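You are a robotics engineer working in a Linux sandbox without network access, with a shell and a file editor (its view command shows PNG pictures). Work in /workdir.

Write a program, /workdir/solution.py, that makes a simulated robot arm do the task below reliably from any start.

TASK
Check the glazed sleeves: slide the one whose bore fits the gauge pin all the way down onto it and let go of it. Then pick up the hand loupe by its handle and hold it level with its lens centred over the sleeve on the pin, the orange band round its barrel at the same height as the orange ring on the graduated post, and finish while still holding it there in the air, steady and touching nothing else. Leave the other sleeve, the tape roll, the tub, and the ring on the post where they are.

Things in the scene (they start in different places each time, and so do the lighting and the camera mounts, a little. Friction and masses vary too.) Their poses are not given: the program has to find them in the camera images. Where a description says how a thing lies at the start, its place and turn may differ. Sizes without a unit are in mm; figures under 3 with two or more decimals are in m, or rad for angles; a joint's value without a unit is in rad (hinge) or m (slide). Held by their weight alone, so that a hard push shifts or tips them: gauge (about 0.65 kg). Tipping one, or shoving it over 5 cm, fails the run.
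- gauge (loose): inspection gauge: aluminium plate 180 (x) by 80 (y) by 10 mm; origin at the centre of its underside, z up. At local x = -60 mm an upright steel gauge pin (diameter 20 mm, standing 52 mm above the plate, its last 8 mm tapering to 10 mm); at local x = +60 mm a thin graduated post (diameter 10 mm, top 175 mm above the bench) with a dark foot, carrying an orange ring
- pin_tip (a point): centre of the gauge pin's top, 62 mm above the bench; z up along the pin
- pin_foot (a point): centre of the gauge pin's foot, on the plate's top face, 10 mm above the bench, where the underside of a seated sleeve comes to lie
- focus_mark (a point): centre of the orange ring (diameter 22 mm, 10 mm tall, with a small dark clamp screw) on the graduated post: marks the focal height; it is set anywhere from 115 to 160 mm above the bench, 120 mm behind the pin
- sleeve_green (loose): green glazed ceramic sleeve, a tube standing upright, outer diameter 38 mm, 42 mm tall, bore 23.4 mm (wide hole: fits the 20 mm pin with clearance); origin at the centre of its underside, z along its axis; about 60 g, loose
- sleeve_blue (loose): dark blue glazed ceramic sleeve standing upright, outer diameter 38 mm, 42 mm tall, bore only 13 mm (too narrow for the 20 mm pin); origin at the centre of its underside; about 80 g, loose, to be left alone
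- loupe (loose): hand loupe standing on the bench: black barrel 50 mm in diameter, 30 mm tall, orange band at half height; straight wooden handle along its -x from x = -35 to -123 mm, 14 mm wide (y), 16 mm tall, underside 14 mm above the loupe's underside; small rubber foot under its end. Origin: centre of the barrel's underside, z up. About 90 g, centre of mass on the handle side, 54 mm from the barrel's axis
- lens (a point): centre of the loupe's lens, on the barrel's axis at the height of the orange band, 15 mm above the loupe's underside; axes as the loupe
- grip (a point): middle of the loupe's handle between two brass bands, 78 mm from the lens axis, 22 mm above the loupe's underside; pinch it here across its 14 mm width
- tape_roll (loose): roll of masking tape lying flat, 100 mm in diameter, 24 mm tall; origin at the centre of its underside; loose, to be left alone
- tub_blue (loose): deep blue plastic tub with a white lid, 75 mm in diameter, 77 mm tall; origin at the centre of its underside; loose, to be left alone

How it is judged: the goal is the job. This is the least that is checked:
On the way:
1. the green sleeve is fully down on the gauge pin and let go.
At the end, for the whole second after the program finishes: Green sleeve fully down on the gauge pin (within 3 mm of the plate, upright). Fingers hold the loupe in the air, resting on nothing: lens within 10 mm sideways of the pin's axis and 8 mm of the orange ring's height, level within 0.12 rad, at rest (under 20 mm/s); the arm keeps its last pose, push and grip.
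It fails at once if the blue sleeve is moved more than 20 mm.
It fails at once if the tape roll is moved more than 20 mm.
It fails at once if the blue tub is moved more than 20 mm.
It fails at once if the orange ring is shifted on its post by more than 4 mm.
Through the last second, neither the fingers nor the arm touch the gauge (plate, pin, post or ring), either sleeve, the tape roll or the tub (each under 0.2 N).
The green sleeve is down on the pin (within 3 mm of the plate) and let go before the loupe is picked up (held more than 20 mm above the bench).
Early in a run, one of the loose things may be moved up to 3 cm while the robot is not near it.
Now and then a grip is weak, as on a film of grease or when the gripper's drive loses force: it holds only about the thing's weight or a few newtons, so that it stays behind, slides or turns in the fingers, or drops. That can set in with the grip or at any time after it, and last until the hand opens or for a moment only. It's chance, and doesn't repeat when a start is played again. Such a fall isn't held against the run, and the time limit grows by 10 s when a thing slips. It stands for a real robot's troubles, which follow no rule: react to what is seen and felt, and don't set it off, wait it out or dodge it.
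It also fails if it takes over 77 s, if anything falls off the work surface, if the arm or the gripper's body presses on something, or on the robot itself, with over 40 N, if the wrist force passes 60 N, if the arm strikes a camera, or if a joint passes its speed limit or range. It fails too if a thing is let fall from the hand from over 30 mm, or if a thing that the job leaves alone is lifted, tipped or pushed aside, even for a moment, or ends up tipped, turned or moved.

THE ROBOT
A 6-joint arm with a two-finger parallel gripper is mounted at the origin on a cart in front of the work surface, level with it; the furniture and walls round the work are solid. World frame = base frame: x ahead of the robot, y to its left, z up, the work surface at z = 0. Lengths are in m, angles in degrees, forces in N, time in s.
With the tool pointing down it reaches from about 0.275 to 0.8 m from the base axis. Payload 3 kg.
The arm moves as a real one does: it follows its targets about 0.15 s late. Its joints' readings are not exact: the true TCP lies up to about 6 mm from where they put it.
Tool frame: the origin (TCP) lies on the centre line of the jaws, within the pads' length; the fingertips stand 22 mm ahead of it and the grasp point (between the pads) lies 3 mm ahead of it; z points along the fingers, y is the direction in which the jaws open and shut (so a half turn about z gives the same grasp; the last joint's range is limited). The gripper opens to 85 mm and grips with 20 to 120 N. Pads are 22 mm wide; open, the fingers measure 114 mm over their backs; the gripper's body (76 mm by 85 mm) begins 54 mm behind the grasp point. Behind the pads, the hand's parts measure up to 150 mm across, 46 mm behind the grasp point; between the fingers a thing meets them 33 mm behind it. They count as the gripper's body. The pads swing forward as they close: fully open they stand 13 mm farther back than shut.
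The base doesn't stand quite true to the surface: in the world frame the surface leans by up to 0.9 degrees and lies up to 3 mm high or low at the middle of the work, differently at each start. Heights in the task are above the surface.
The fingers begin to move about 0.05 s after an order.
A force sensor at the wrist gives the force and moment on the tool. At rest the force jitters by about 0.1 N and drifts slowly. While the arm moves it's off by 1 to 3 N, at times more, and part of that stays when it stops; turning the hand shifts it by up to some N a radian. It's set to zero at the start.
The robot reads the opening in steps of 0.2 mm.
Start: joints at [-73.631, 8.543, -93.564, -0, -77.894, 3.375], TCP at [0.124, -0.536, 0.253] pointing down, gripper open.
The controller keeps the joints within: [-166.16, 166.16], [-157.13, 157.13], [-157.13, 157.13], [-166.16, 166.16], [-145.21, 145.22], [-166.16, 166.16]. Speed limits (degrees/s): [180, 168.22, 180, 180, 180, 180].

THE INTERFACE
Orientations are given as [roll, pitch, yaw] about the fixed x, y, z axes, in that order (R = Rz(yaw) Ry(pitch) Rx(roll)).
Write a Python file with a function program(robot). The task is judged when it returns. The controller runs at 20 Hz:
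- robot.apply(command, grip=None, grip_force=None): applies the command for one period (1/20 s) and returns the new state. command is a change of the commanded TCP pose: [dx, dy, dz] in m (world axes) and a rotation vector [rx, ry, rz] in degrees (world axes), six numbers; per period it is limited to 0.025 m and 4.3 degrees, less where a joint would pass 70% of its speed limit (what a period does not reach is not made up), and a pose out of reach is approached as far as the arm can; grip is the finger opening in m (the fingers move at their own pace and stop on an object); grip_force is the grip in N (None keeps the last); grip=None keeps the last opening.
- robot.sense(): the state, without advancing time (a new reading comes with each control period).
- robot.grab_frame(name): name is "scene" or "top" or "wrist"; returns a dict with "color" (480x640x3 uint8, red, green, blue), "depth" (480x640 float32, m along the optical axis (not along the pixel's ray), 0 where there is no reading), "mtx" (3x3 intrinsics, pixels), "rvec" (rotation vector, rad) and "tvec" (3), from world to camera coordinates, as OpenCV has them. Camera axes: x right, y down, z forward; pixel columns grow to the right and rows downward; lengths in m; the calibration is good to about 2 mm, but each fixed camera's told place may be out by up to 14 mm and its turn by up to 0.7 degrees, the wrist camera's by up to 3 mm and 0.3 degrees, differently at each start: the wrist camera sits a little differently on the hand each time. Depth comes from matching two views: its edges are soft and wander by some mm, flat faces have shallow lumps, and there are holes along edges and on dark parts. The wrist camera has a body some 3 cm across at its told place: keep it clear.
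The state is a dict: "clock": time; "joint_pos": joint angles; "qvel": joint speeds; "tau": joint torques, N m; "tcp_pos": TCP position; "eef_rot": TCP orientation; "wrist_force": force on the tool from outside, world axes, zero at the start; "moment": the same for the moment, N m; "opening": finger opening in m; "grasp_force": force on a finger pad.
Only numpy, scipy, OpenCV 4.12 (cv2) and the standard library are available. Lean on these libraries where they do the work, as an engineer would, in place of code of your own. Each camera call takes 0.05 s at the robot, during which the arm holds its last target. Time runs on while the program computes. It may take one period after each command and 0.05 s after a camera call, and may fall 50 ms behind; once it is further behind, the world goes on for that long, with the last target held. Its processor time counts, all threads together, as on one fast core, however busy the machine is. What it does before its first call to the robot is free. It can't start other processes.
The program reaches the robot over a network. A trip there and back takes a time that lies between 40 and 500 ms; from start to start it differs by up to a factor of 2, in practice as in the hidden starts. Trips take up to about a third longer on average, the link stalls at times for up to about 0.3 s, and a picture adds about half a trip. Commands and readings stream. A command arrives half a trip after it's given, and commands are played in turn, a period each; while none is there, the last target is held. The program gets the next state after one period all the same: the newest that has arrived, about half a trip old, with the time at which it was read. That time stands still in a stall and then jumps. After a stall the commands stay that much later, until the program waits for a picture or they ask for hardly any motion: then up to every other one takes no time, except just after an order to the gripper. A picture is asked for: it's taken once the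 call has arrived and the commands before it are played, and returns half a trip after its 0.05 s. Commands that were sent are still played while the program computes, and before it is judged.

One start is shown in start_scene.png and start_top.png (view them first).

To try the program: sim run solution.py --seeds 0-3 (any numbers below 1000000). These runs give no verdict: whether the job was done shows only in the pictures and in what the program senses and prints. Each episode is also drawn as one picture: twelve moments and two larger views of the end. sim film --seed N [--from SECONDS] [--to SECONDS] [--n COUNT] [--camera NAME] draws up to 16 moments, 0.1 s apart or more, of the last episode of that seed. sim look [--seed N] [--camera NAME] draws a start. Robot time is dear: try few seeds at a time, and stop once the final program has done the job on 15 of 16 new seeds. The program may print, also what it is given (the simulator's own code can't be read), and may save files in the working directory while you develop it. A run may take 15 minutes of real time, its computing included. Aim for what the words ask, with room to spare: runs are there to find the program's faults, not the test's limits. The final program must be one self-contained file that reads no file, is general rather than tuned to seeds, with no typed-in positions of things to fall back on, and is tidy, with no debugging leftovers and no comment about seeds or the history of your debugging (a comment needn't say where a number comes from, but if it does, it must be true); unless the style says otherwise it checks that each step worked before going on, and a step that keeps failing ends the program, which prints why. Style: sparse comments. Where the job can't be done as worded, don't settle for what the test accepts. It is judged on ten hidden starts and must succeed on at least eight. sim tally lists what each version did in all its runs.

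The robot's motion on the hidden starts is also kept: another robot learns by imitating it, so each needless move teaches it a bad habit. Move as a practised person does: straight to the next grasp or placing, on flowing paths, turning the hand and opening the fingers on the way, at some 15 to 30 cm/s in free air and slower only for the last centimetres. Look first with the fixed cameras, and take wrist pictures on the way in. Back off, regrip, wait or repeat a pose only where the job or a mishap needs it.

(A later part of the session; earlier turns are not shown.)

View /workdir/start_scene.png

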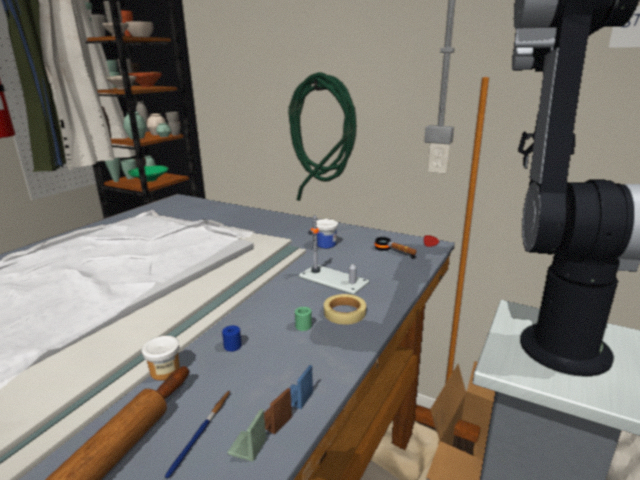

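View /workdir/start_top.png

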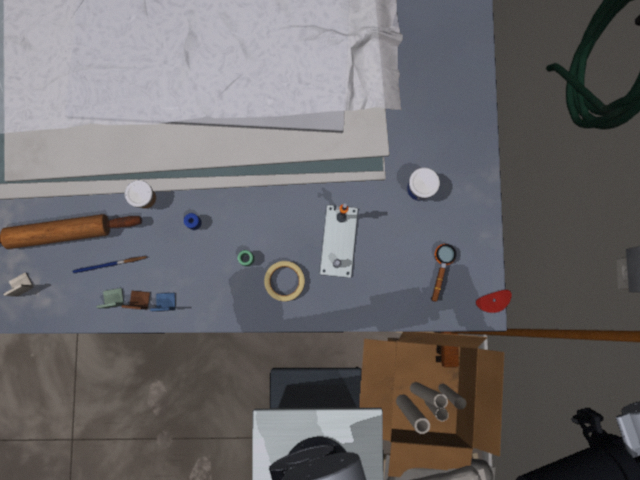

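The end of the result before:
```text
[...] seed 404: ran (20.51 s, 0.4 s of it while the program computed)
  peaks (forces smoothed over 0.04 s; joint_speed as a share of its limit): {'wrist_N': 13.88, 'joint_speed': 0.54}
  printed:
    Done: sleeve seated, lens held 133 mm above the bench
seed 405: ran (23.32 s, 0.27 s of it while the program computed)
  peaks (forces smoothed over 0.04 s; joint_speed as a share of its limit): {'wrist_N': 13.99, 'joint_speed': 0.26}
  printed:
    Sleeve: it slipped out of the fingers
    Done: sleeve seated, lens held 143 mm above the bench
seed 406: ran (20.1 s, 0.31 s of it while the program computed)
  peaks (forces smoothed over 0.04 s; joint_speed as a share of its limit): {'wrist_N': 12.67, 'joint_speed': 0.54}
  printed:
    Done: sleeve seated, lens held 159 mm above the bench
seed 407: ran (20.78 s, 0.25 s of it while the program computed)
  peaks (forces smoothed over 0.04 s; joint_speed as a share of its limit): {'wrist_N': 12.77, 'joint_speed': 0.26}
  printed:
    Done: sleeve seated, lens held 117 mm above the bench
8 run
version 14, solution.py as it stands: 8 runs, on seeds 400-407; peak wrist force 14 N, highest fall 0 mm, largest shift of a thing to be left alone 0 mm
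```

```bash
cd /workdir; sim run solution.py --seeds 408-415 | tee o2.txt | grep -v 'drawn'; sim tally | tail -1
rm -f ends.txt; cat o1.txt o2.txt | awk '/: ran/{s=$2;sub(":","",s);t=$4;sub("\\(","",t);print s,t-0.05}' | while read s t; do sim film --seed $s --from 0 --to $t --n 2 --camera scene | awk -v s=$s '{print s,$2}' >> ends.txt; done
python3 - <<'E'
import cv2,numpy as np,glob
T=[]
for l in open('ends.txt'):
    s,n=l.split();im=cv2.imread(n);w=cv2.imread(glob.glob(f'pics/film_*_{s}.png')[0])[675:,150:450]
    t=np.hstack([cv2.resize(im[150:330,600+230:600+400],(340,360),interpolation=cv2.INTER_CUBIC),cv2.resize(w,(240,360))]);cv2.putText(t,s,(5,25),0,.8,(0,255,255),2);T.append(t)
while len(T)%3:T.append(T[0]*0)
cv2.imwrite('m.png',np.vstack([np.hstack(T[i:i+3]) for i in range(0,len(T),3)]))
E
```

View /workdir/m.png

```text
seed 408: ran (20.6 s, 0.3 s of it while the program computed)
  peaks (forces smoothed over 0.04 s; joint_speed as a share of its limit): {'wrist_N': 14.59, 'joint_speed': 0.4}
  printed:
    Done: sleeve seated, lens held 136 mm above the bench
seed 409: ran (43.14 s, 0.51 s of it while the program computed)
  peaks (forces smoothed over 0.04 s; joint_speed as a share of its limit): {'wrist_N': 10.68, 'joint_speed': 0.3}
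  printed:
    Sleeve: it slipped out of the fingers
    Loupe: it gave way in the fingers
    Done: sleeve seated, lens held 122 mm above the bench
seed 410: ran (22.38 s, 0.28 s of it while the program computed)
  peaks (forces smoothed over 0.04 s; joint_speed as a share of its limit): {'wrist_N': 14.24, 'joint_speed': 0.46}
  printed:
    Done: sleeve seated, lens held 133 mm above the bench
seed 411: ran (21.31 s, 0.38 s of it while the program computed)
  peaks (forces smoothed over 0.04 s; joint_speed as a share of its limit): {'wrist_N': 18.23, 'joint_speed': 0.25}
  printed:
    Done: sleeve seated, lens held 156 mm above the bench
seed 412: ran (20.07 s, 0.27 s of it while the program computed)
  peaks (forces smoothed over 0.04 s; joint_speed as a share of its limit): {'wrist_N': 13.37, 'joint_speed': 0.26}
  printed:
    Done: sleeve seated, lens held 132 mm above the bench
seed 413: ran (19.57 s, 0.23 s of it while the program computed)
  peaks (forces smoothed over 0.04 s; joint_speed as a share of its limit): {'wrist_N': 16.08, 'joint_speed': 0.52}
  printed:
    Done: sleeve seated, lens held 159 mm above the bench
seed 414: ran (19.22 s, 0.28 s of it while the program computed)
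  peaks (forces smoothed over 0.04 s; joint_speed as a share of its limit): {'wrist_N': 12.65, 'joint_speed': 0.26}
  printed:
    Done: sleeve seated, lens held 134 mm above the bench
seed 415: ran (23.1 s, 0.35 s of it while the program computed)
  peaks (forces smoothed over 0.04 s; joint_speed as a share of its limit): {'wrist_N': 10.69, 'joint_speed': 0.27}
  printed:
    Done: sleeve seated, lens held 118 mm above the bench
8 run
version 14, solution.py as it stands: 16 runs, on seeds 400-415; peak wrist force 18 N, highest fall 0 mm, largest shift of a thing to be left alone 1 mm
```

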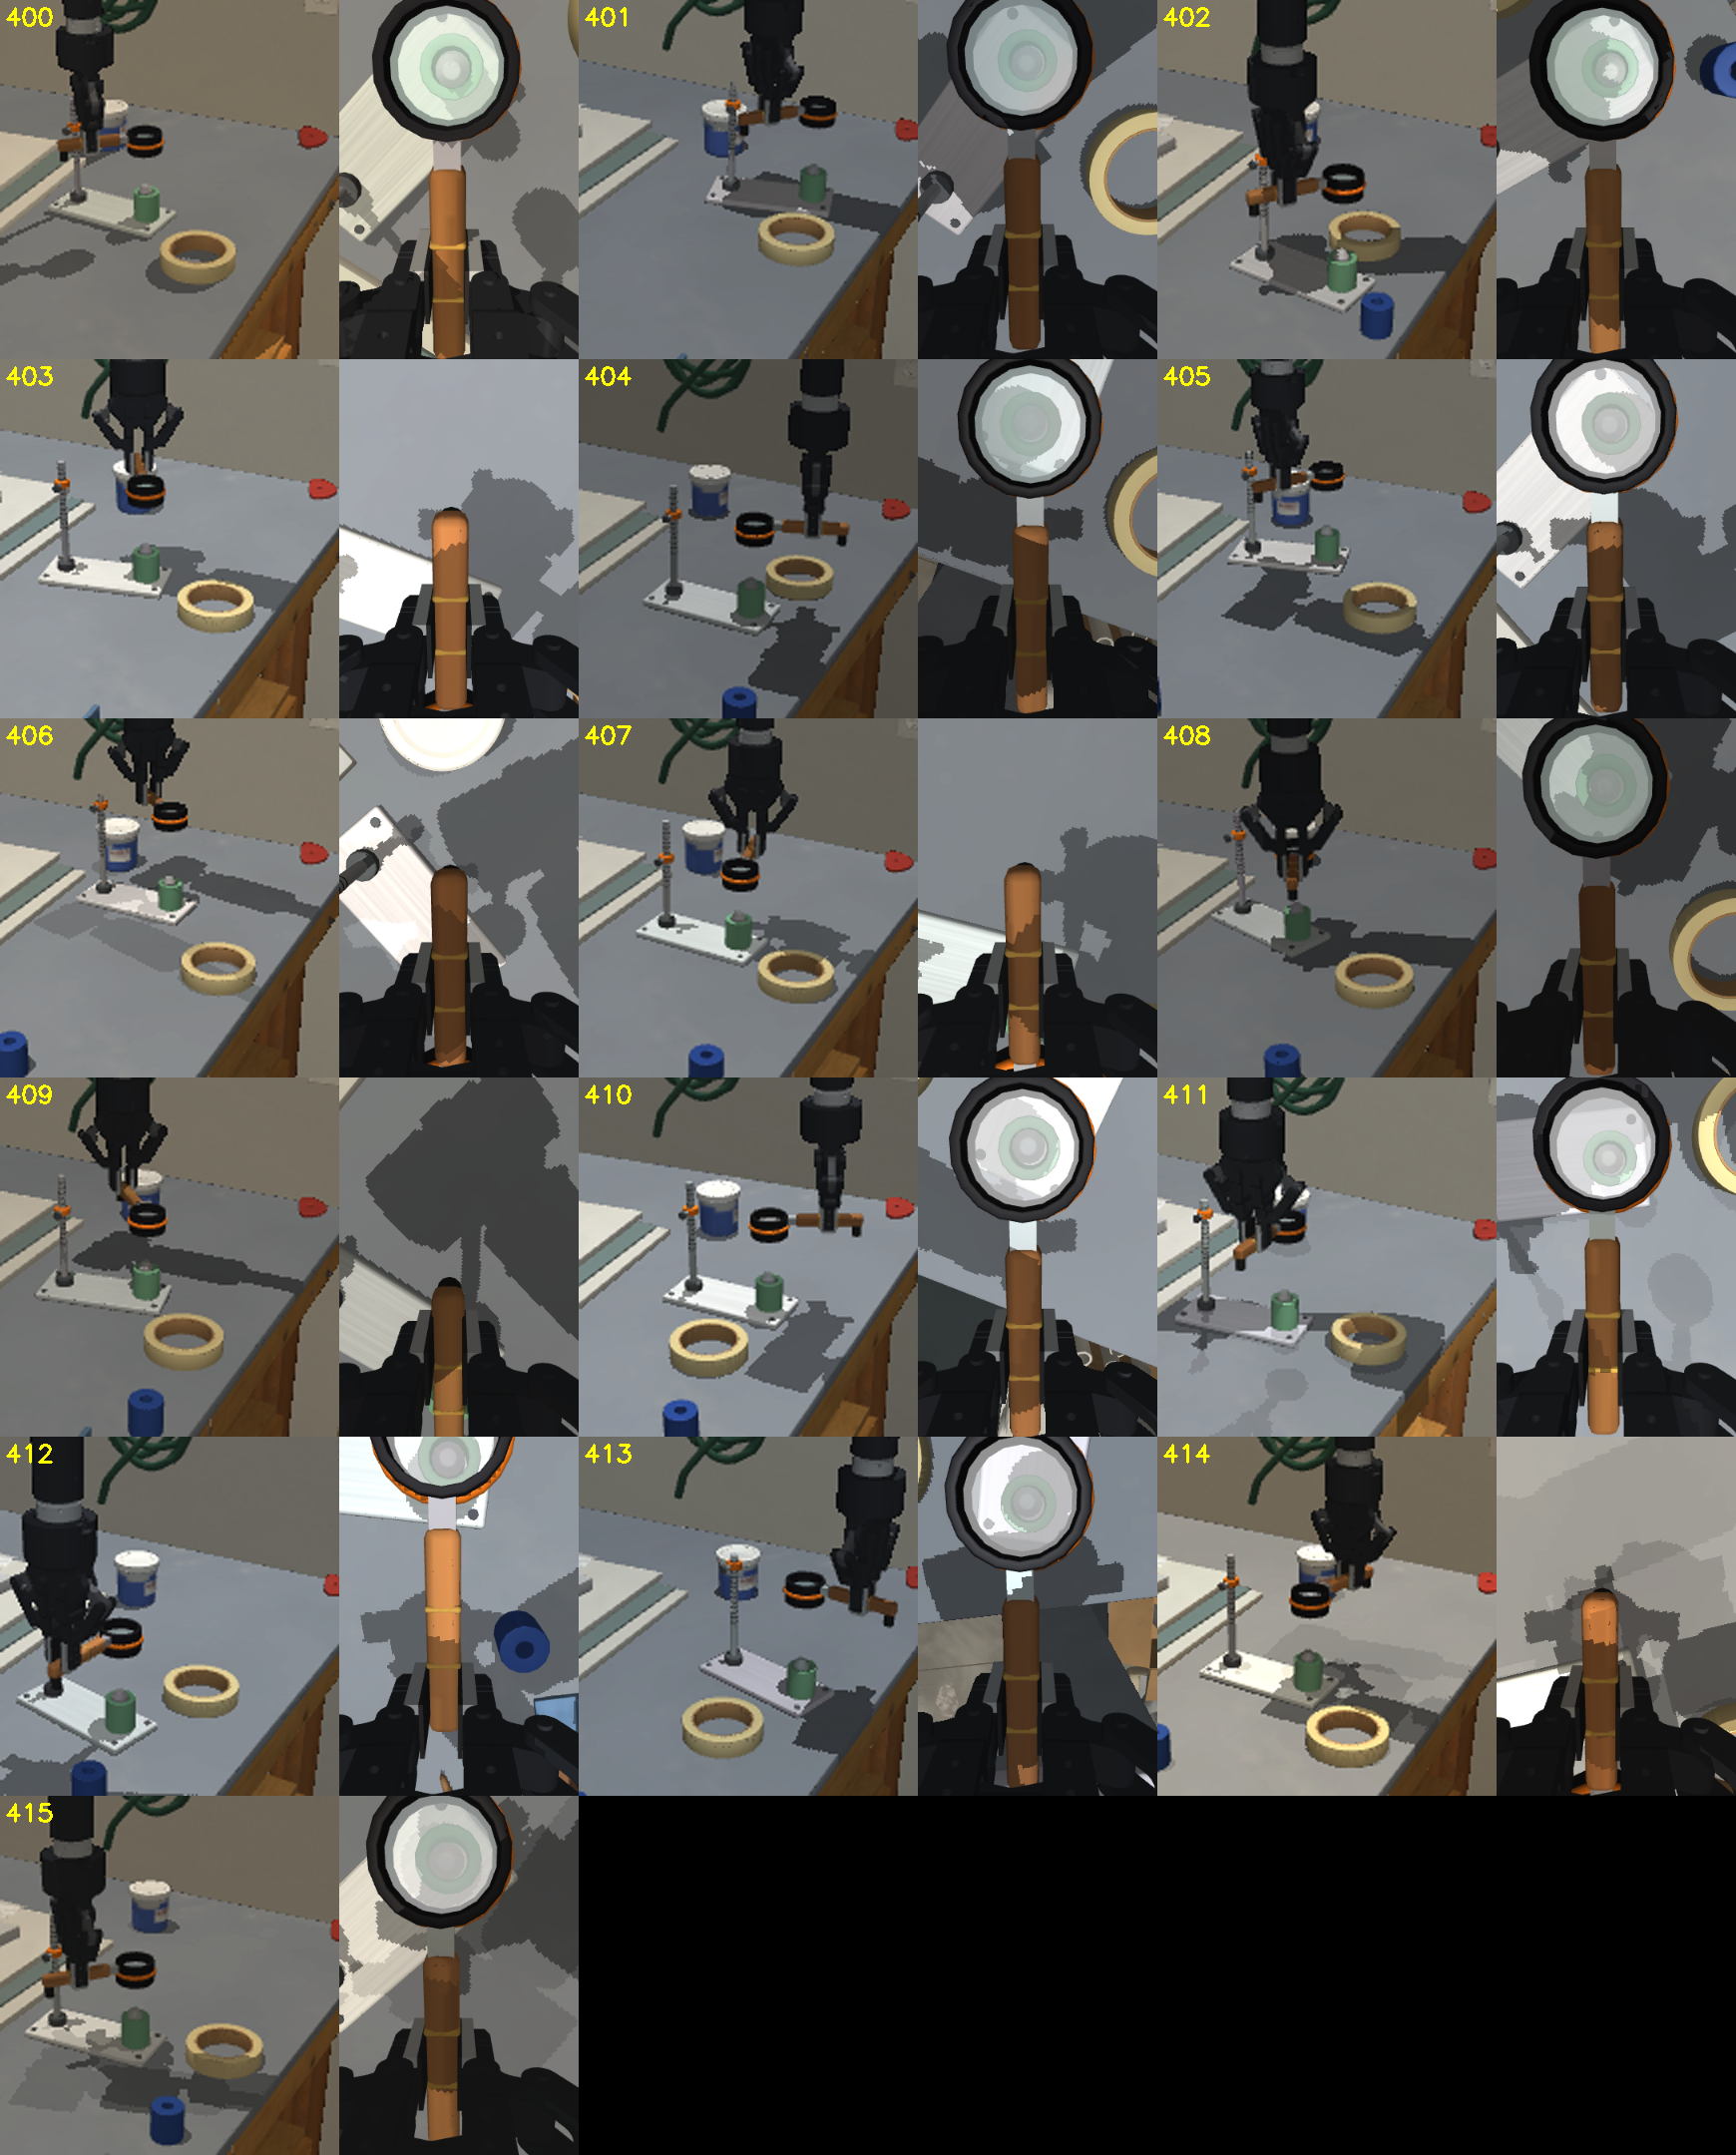

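```bash
cd /workdir; python3 - <<'E'
import cv2,numpy as np
T=[]
for l in list(open('ends.txt'))[8:]:
    s,n=l.split();im=cv2.imread(n);a,b=[im[170:370,o+170:o+410] for o in (0,600)]
    t=cv2.resize(np.clip(cv2.absdiff(a,b).astype(int)*4,0,255).astype(np.uint8),None,fx=1.9,fy=1.9);cv2.putText(t,s,(5,25),0,.8,(0,255,255),2);T.append(t)
cv2.imwrite('m.png',np.vstack([np.hstack(T[i:i+4]) for i in (0,4)]))
E
cp $(sim film --seed 409 --from 6.5 --to 20 --n 16 --camera wrist | awk '{print $2}') f1.png; cp $(sim film --seed 409 --from 25 --to 41 --n 16 --camera wrist | awk '{print $2}') f2.png
```

View /workdir/m.png

View /workdir/f1.png

View /workdir/f2.png

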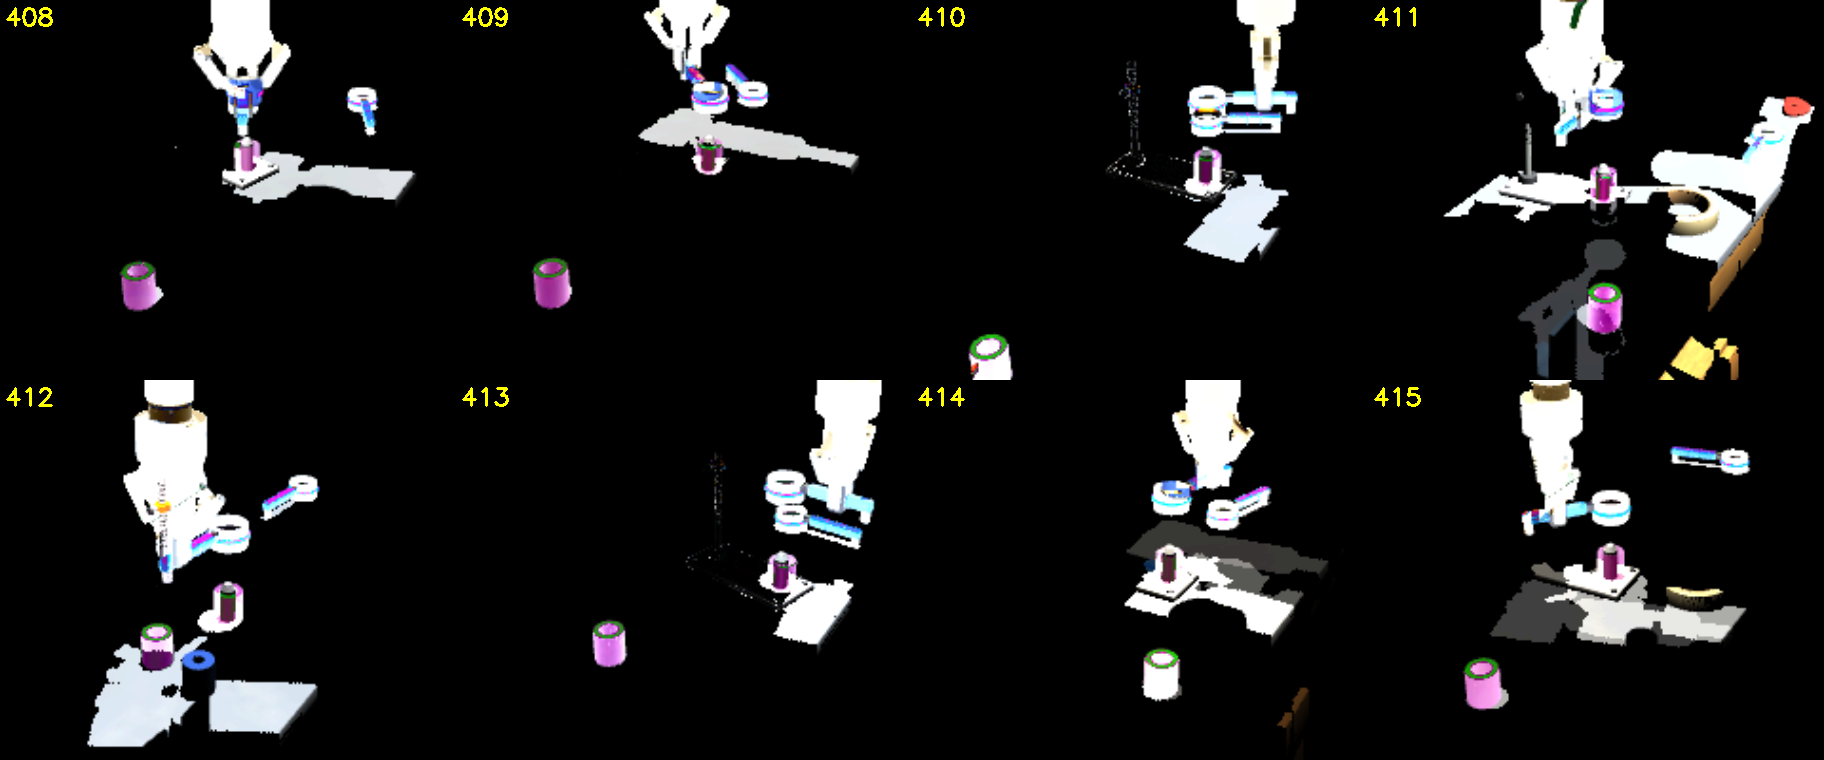

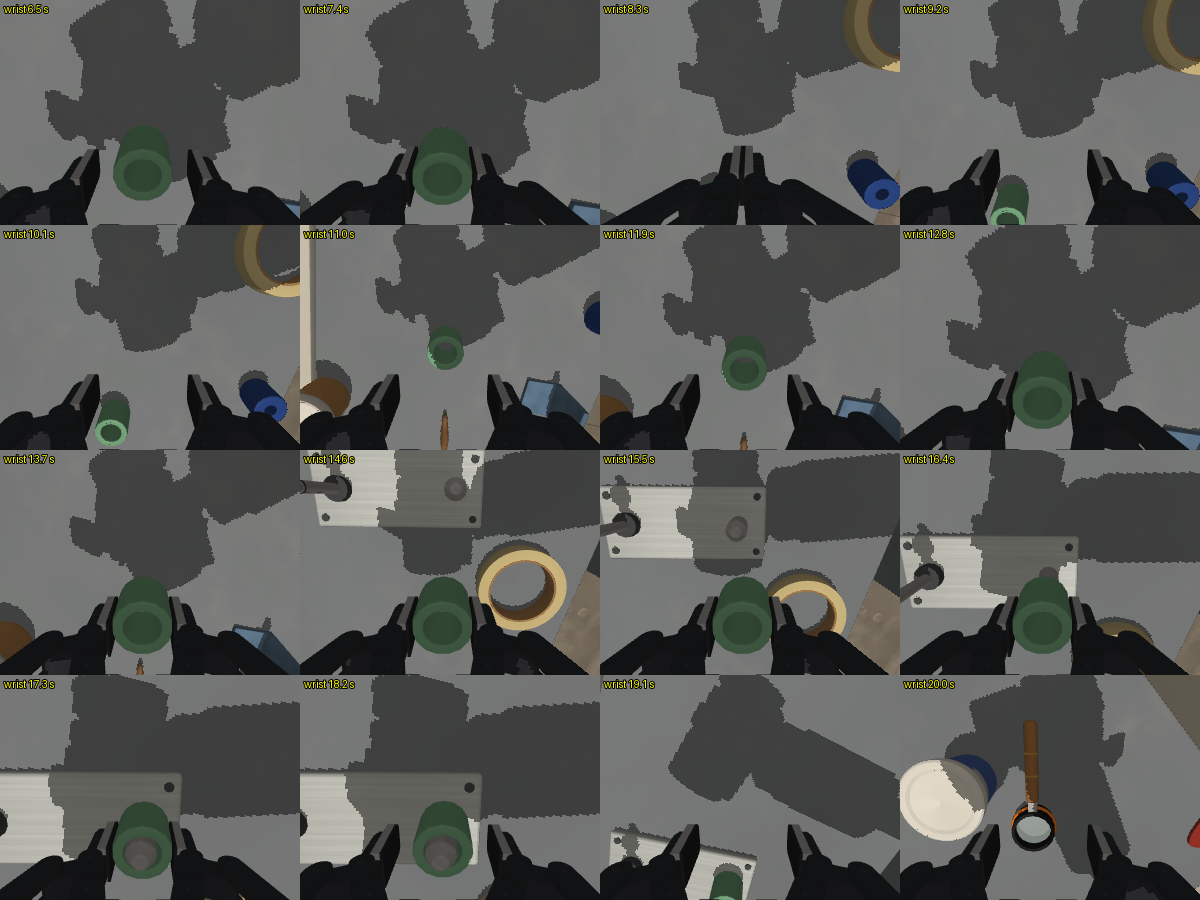

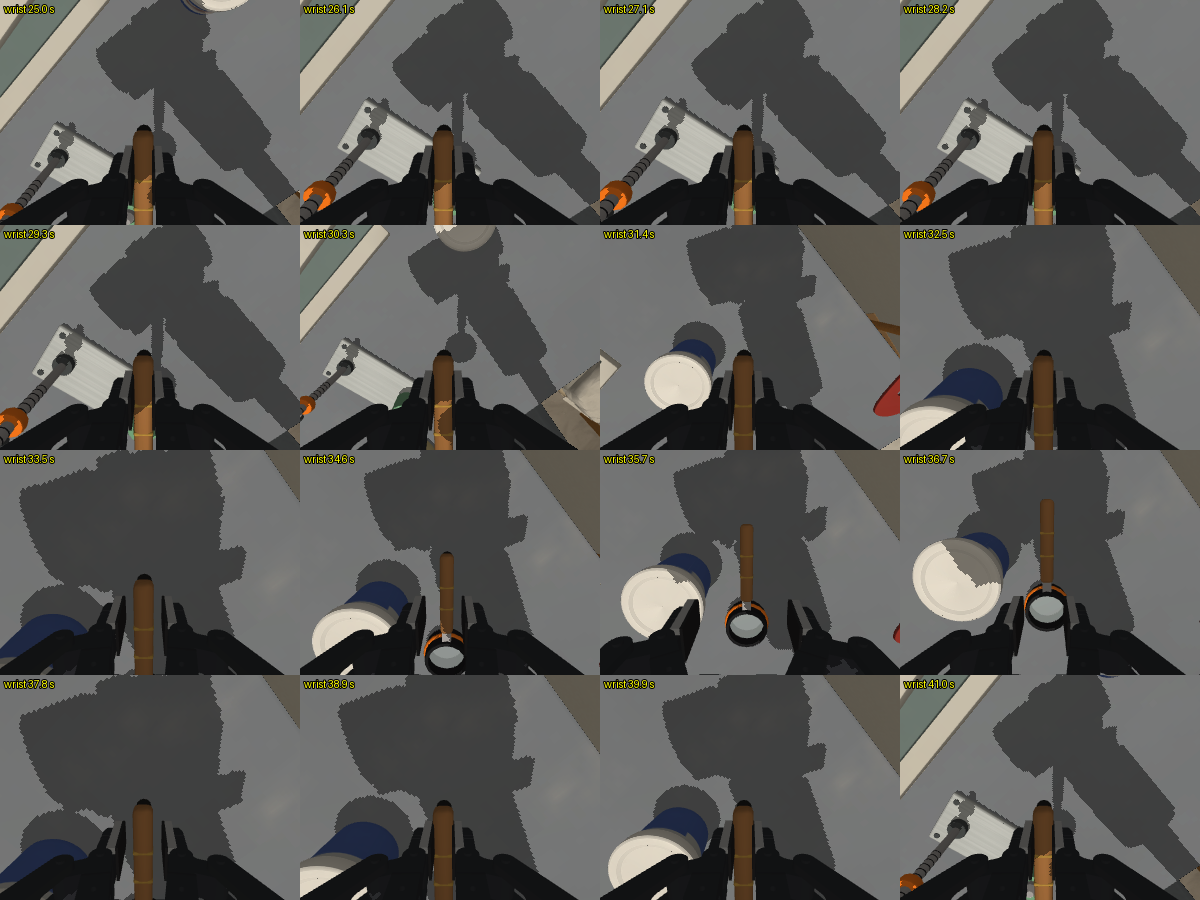

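```bash
cd /workdir && md5sum solution.py && python3 -c "import ast;ast.parse(open('solution.py').read())" && sim tally | tail -30; grep -n "open(\|seed\|imwrite" solution.py
```

```text
38b88f73b46afc30aec38b9c1aca33ae  solution.py
versions 1-2: 4 runs
version 3, dev.py: 4 runs, on seeds 1-2; peak wrist force 16 N, highest fall 0 mm, largest shift of a thing to be left alone 0 mm
version 4, dev.py: 4 runs, on seeds 3-6; peak wrist force 16 N, highest fall 0 mm, largest shift of a thing to be left alone 0 mm
version 5, dev.py: 4 runs, on seeds 5,7-9; peak wrist force 17 N, highest fall 0 mm, largest shift of a thing to be left alone 0 mm
version 6, t1.py: 2 runs, on seeds 1,8; peak wrist force 26 N, highest fall 55 mm, largest shift of a thing to be left alone 0 mm
version 7, t2.py: 2 runs, on seeds 4,9; peak wrist force 12 N, highest fall 0 mm, largest shift of a thing to be left alone 0 mm
version 8, t3.py: 1 runs, on seeds 4; peak wrist force 12 N, highest fall 0 mm, largest shift of a thing to be left alone 0 mm
version 9, t4.py: 3 runs, on seeds 2,6; peak wrist force 63 N, highest fall 0 mm, largest shift of a thing to be left alone 0 mm
version 10, dev.py: 5 runs, on seeds 100-103,206; peak wrist force 15 N, highest fall 0 mm, largest shift of a thing to be left alone 0 mm
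version 11, solution.py: 8 runs, on seeds 200-207; peak wrist force 15 N, highest fall 0 mm, largest shift of a thing to be left alone 1 mm
version 12, solution.py: 16 runs, on seeds 301-316; peak wrist force 18 N, highest fall 0 mm, largest shift of a thing to be left alone 14 mm
version 13, t5.py: 2 runs, on seeds 301,308; peak wrist force 20 N, highest fall 0 mm, largest shift of a thing to be left alone 0 mm
version 14, solution.py as it stands: 16 runs, on seeds 400-415; peak wrist force 18 N, highest fall 0 mm, largest shift of a thing to be left alone 1 mm
270:    def search(self, seeds, terms, yaws=np.arange(0, 360, 6)):
285:        seeds = in_reach(seeds)
286:        if not len(seeds):
288:        spot, yaw, score = best(thin(voxels(seeds, 0.006), 400), np.asarray(yaws, float))
310:    seeds = view.at_height(view.rays[view.wood & (abs(view.h) > 0.075)], mid)
313:    post, score = view.search(seeds, [(bright, inner, 1), (bright, outer, -1)])
319:    seeds = in_reach(np.c_[view.points[mask], view.greenness[mask]])
320:    if len(seeds) < 15:
322:    some = thin(seeds, 300)
325:    seeds = seeds[norm(seeds[:, :3] - greenest, axis=1) < 0.05, :3]
326:    top = np.percentile(view.height(seeds), 90)
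327:    centre = seeds[view.height(seeds) > top - 0.01].mean(0)
333:    seeds = view.points[view.wood & (view.h > 0.012) & (view.h < 0.1)]
335:    grip, score = view.search(seeds, [
352:    seeds = view.near(tip & ~view.green, world(guess, (0, 0, PIN_TOP)), 0.08)
353:    top, score = view.search(seeds, [
371:    seeds = (voxels(view.at_height(view.rays[lid], TUB_TOP - 0.002), 0.01)[:, None] + circle(0.02, count=6))
373:    top, score = view.search(seeds.reshape(-1, 3), [(lid, inner, 1), (low, inner, -2), (lid, outer, -2)], [0])
525:    def open(self, opening):
529:    def await_open(self):
554:            self.open(wide)
555:            self.await_open()
623:        self.arm.await_open()
699:        self.arm.open(SLEEVE_OPEN)
715:        self.arm.open(SLEEVE_OPEN)
778:        arm.open(SLEEVE_OPEN)
779:        arm.await_open()
815:        arm.open(SLEEVE_OPEN)
820:        arm.await_open()
845:                    arm.open(SLEEVE_OPEN)
846:                    arm.await_open()
908:        arm.open(self.loupe_open)
993:        arm.open(self.loupe_open)
994:        arm.await_open()
1011:        arm.open(self.loupe_open)
1012:        arm.await_open()
```

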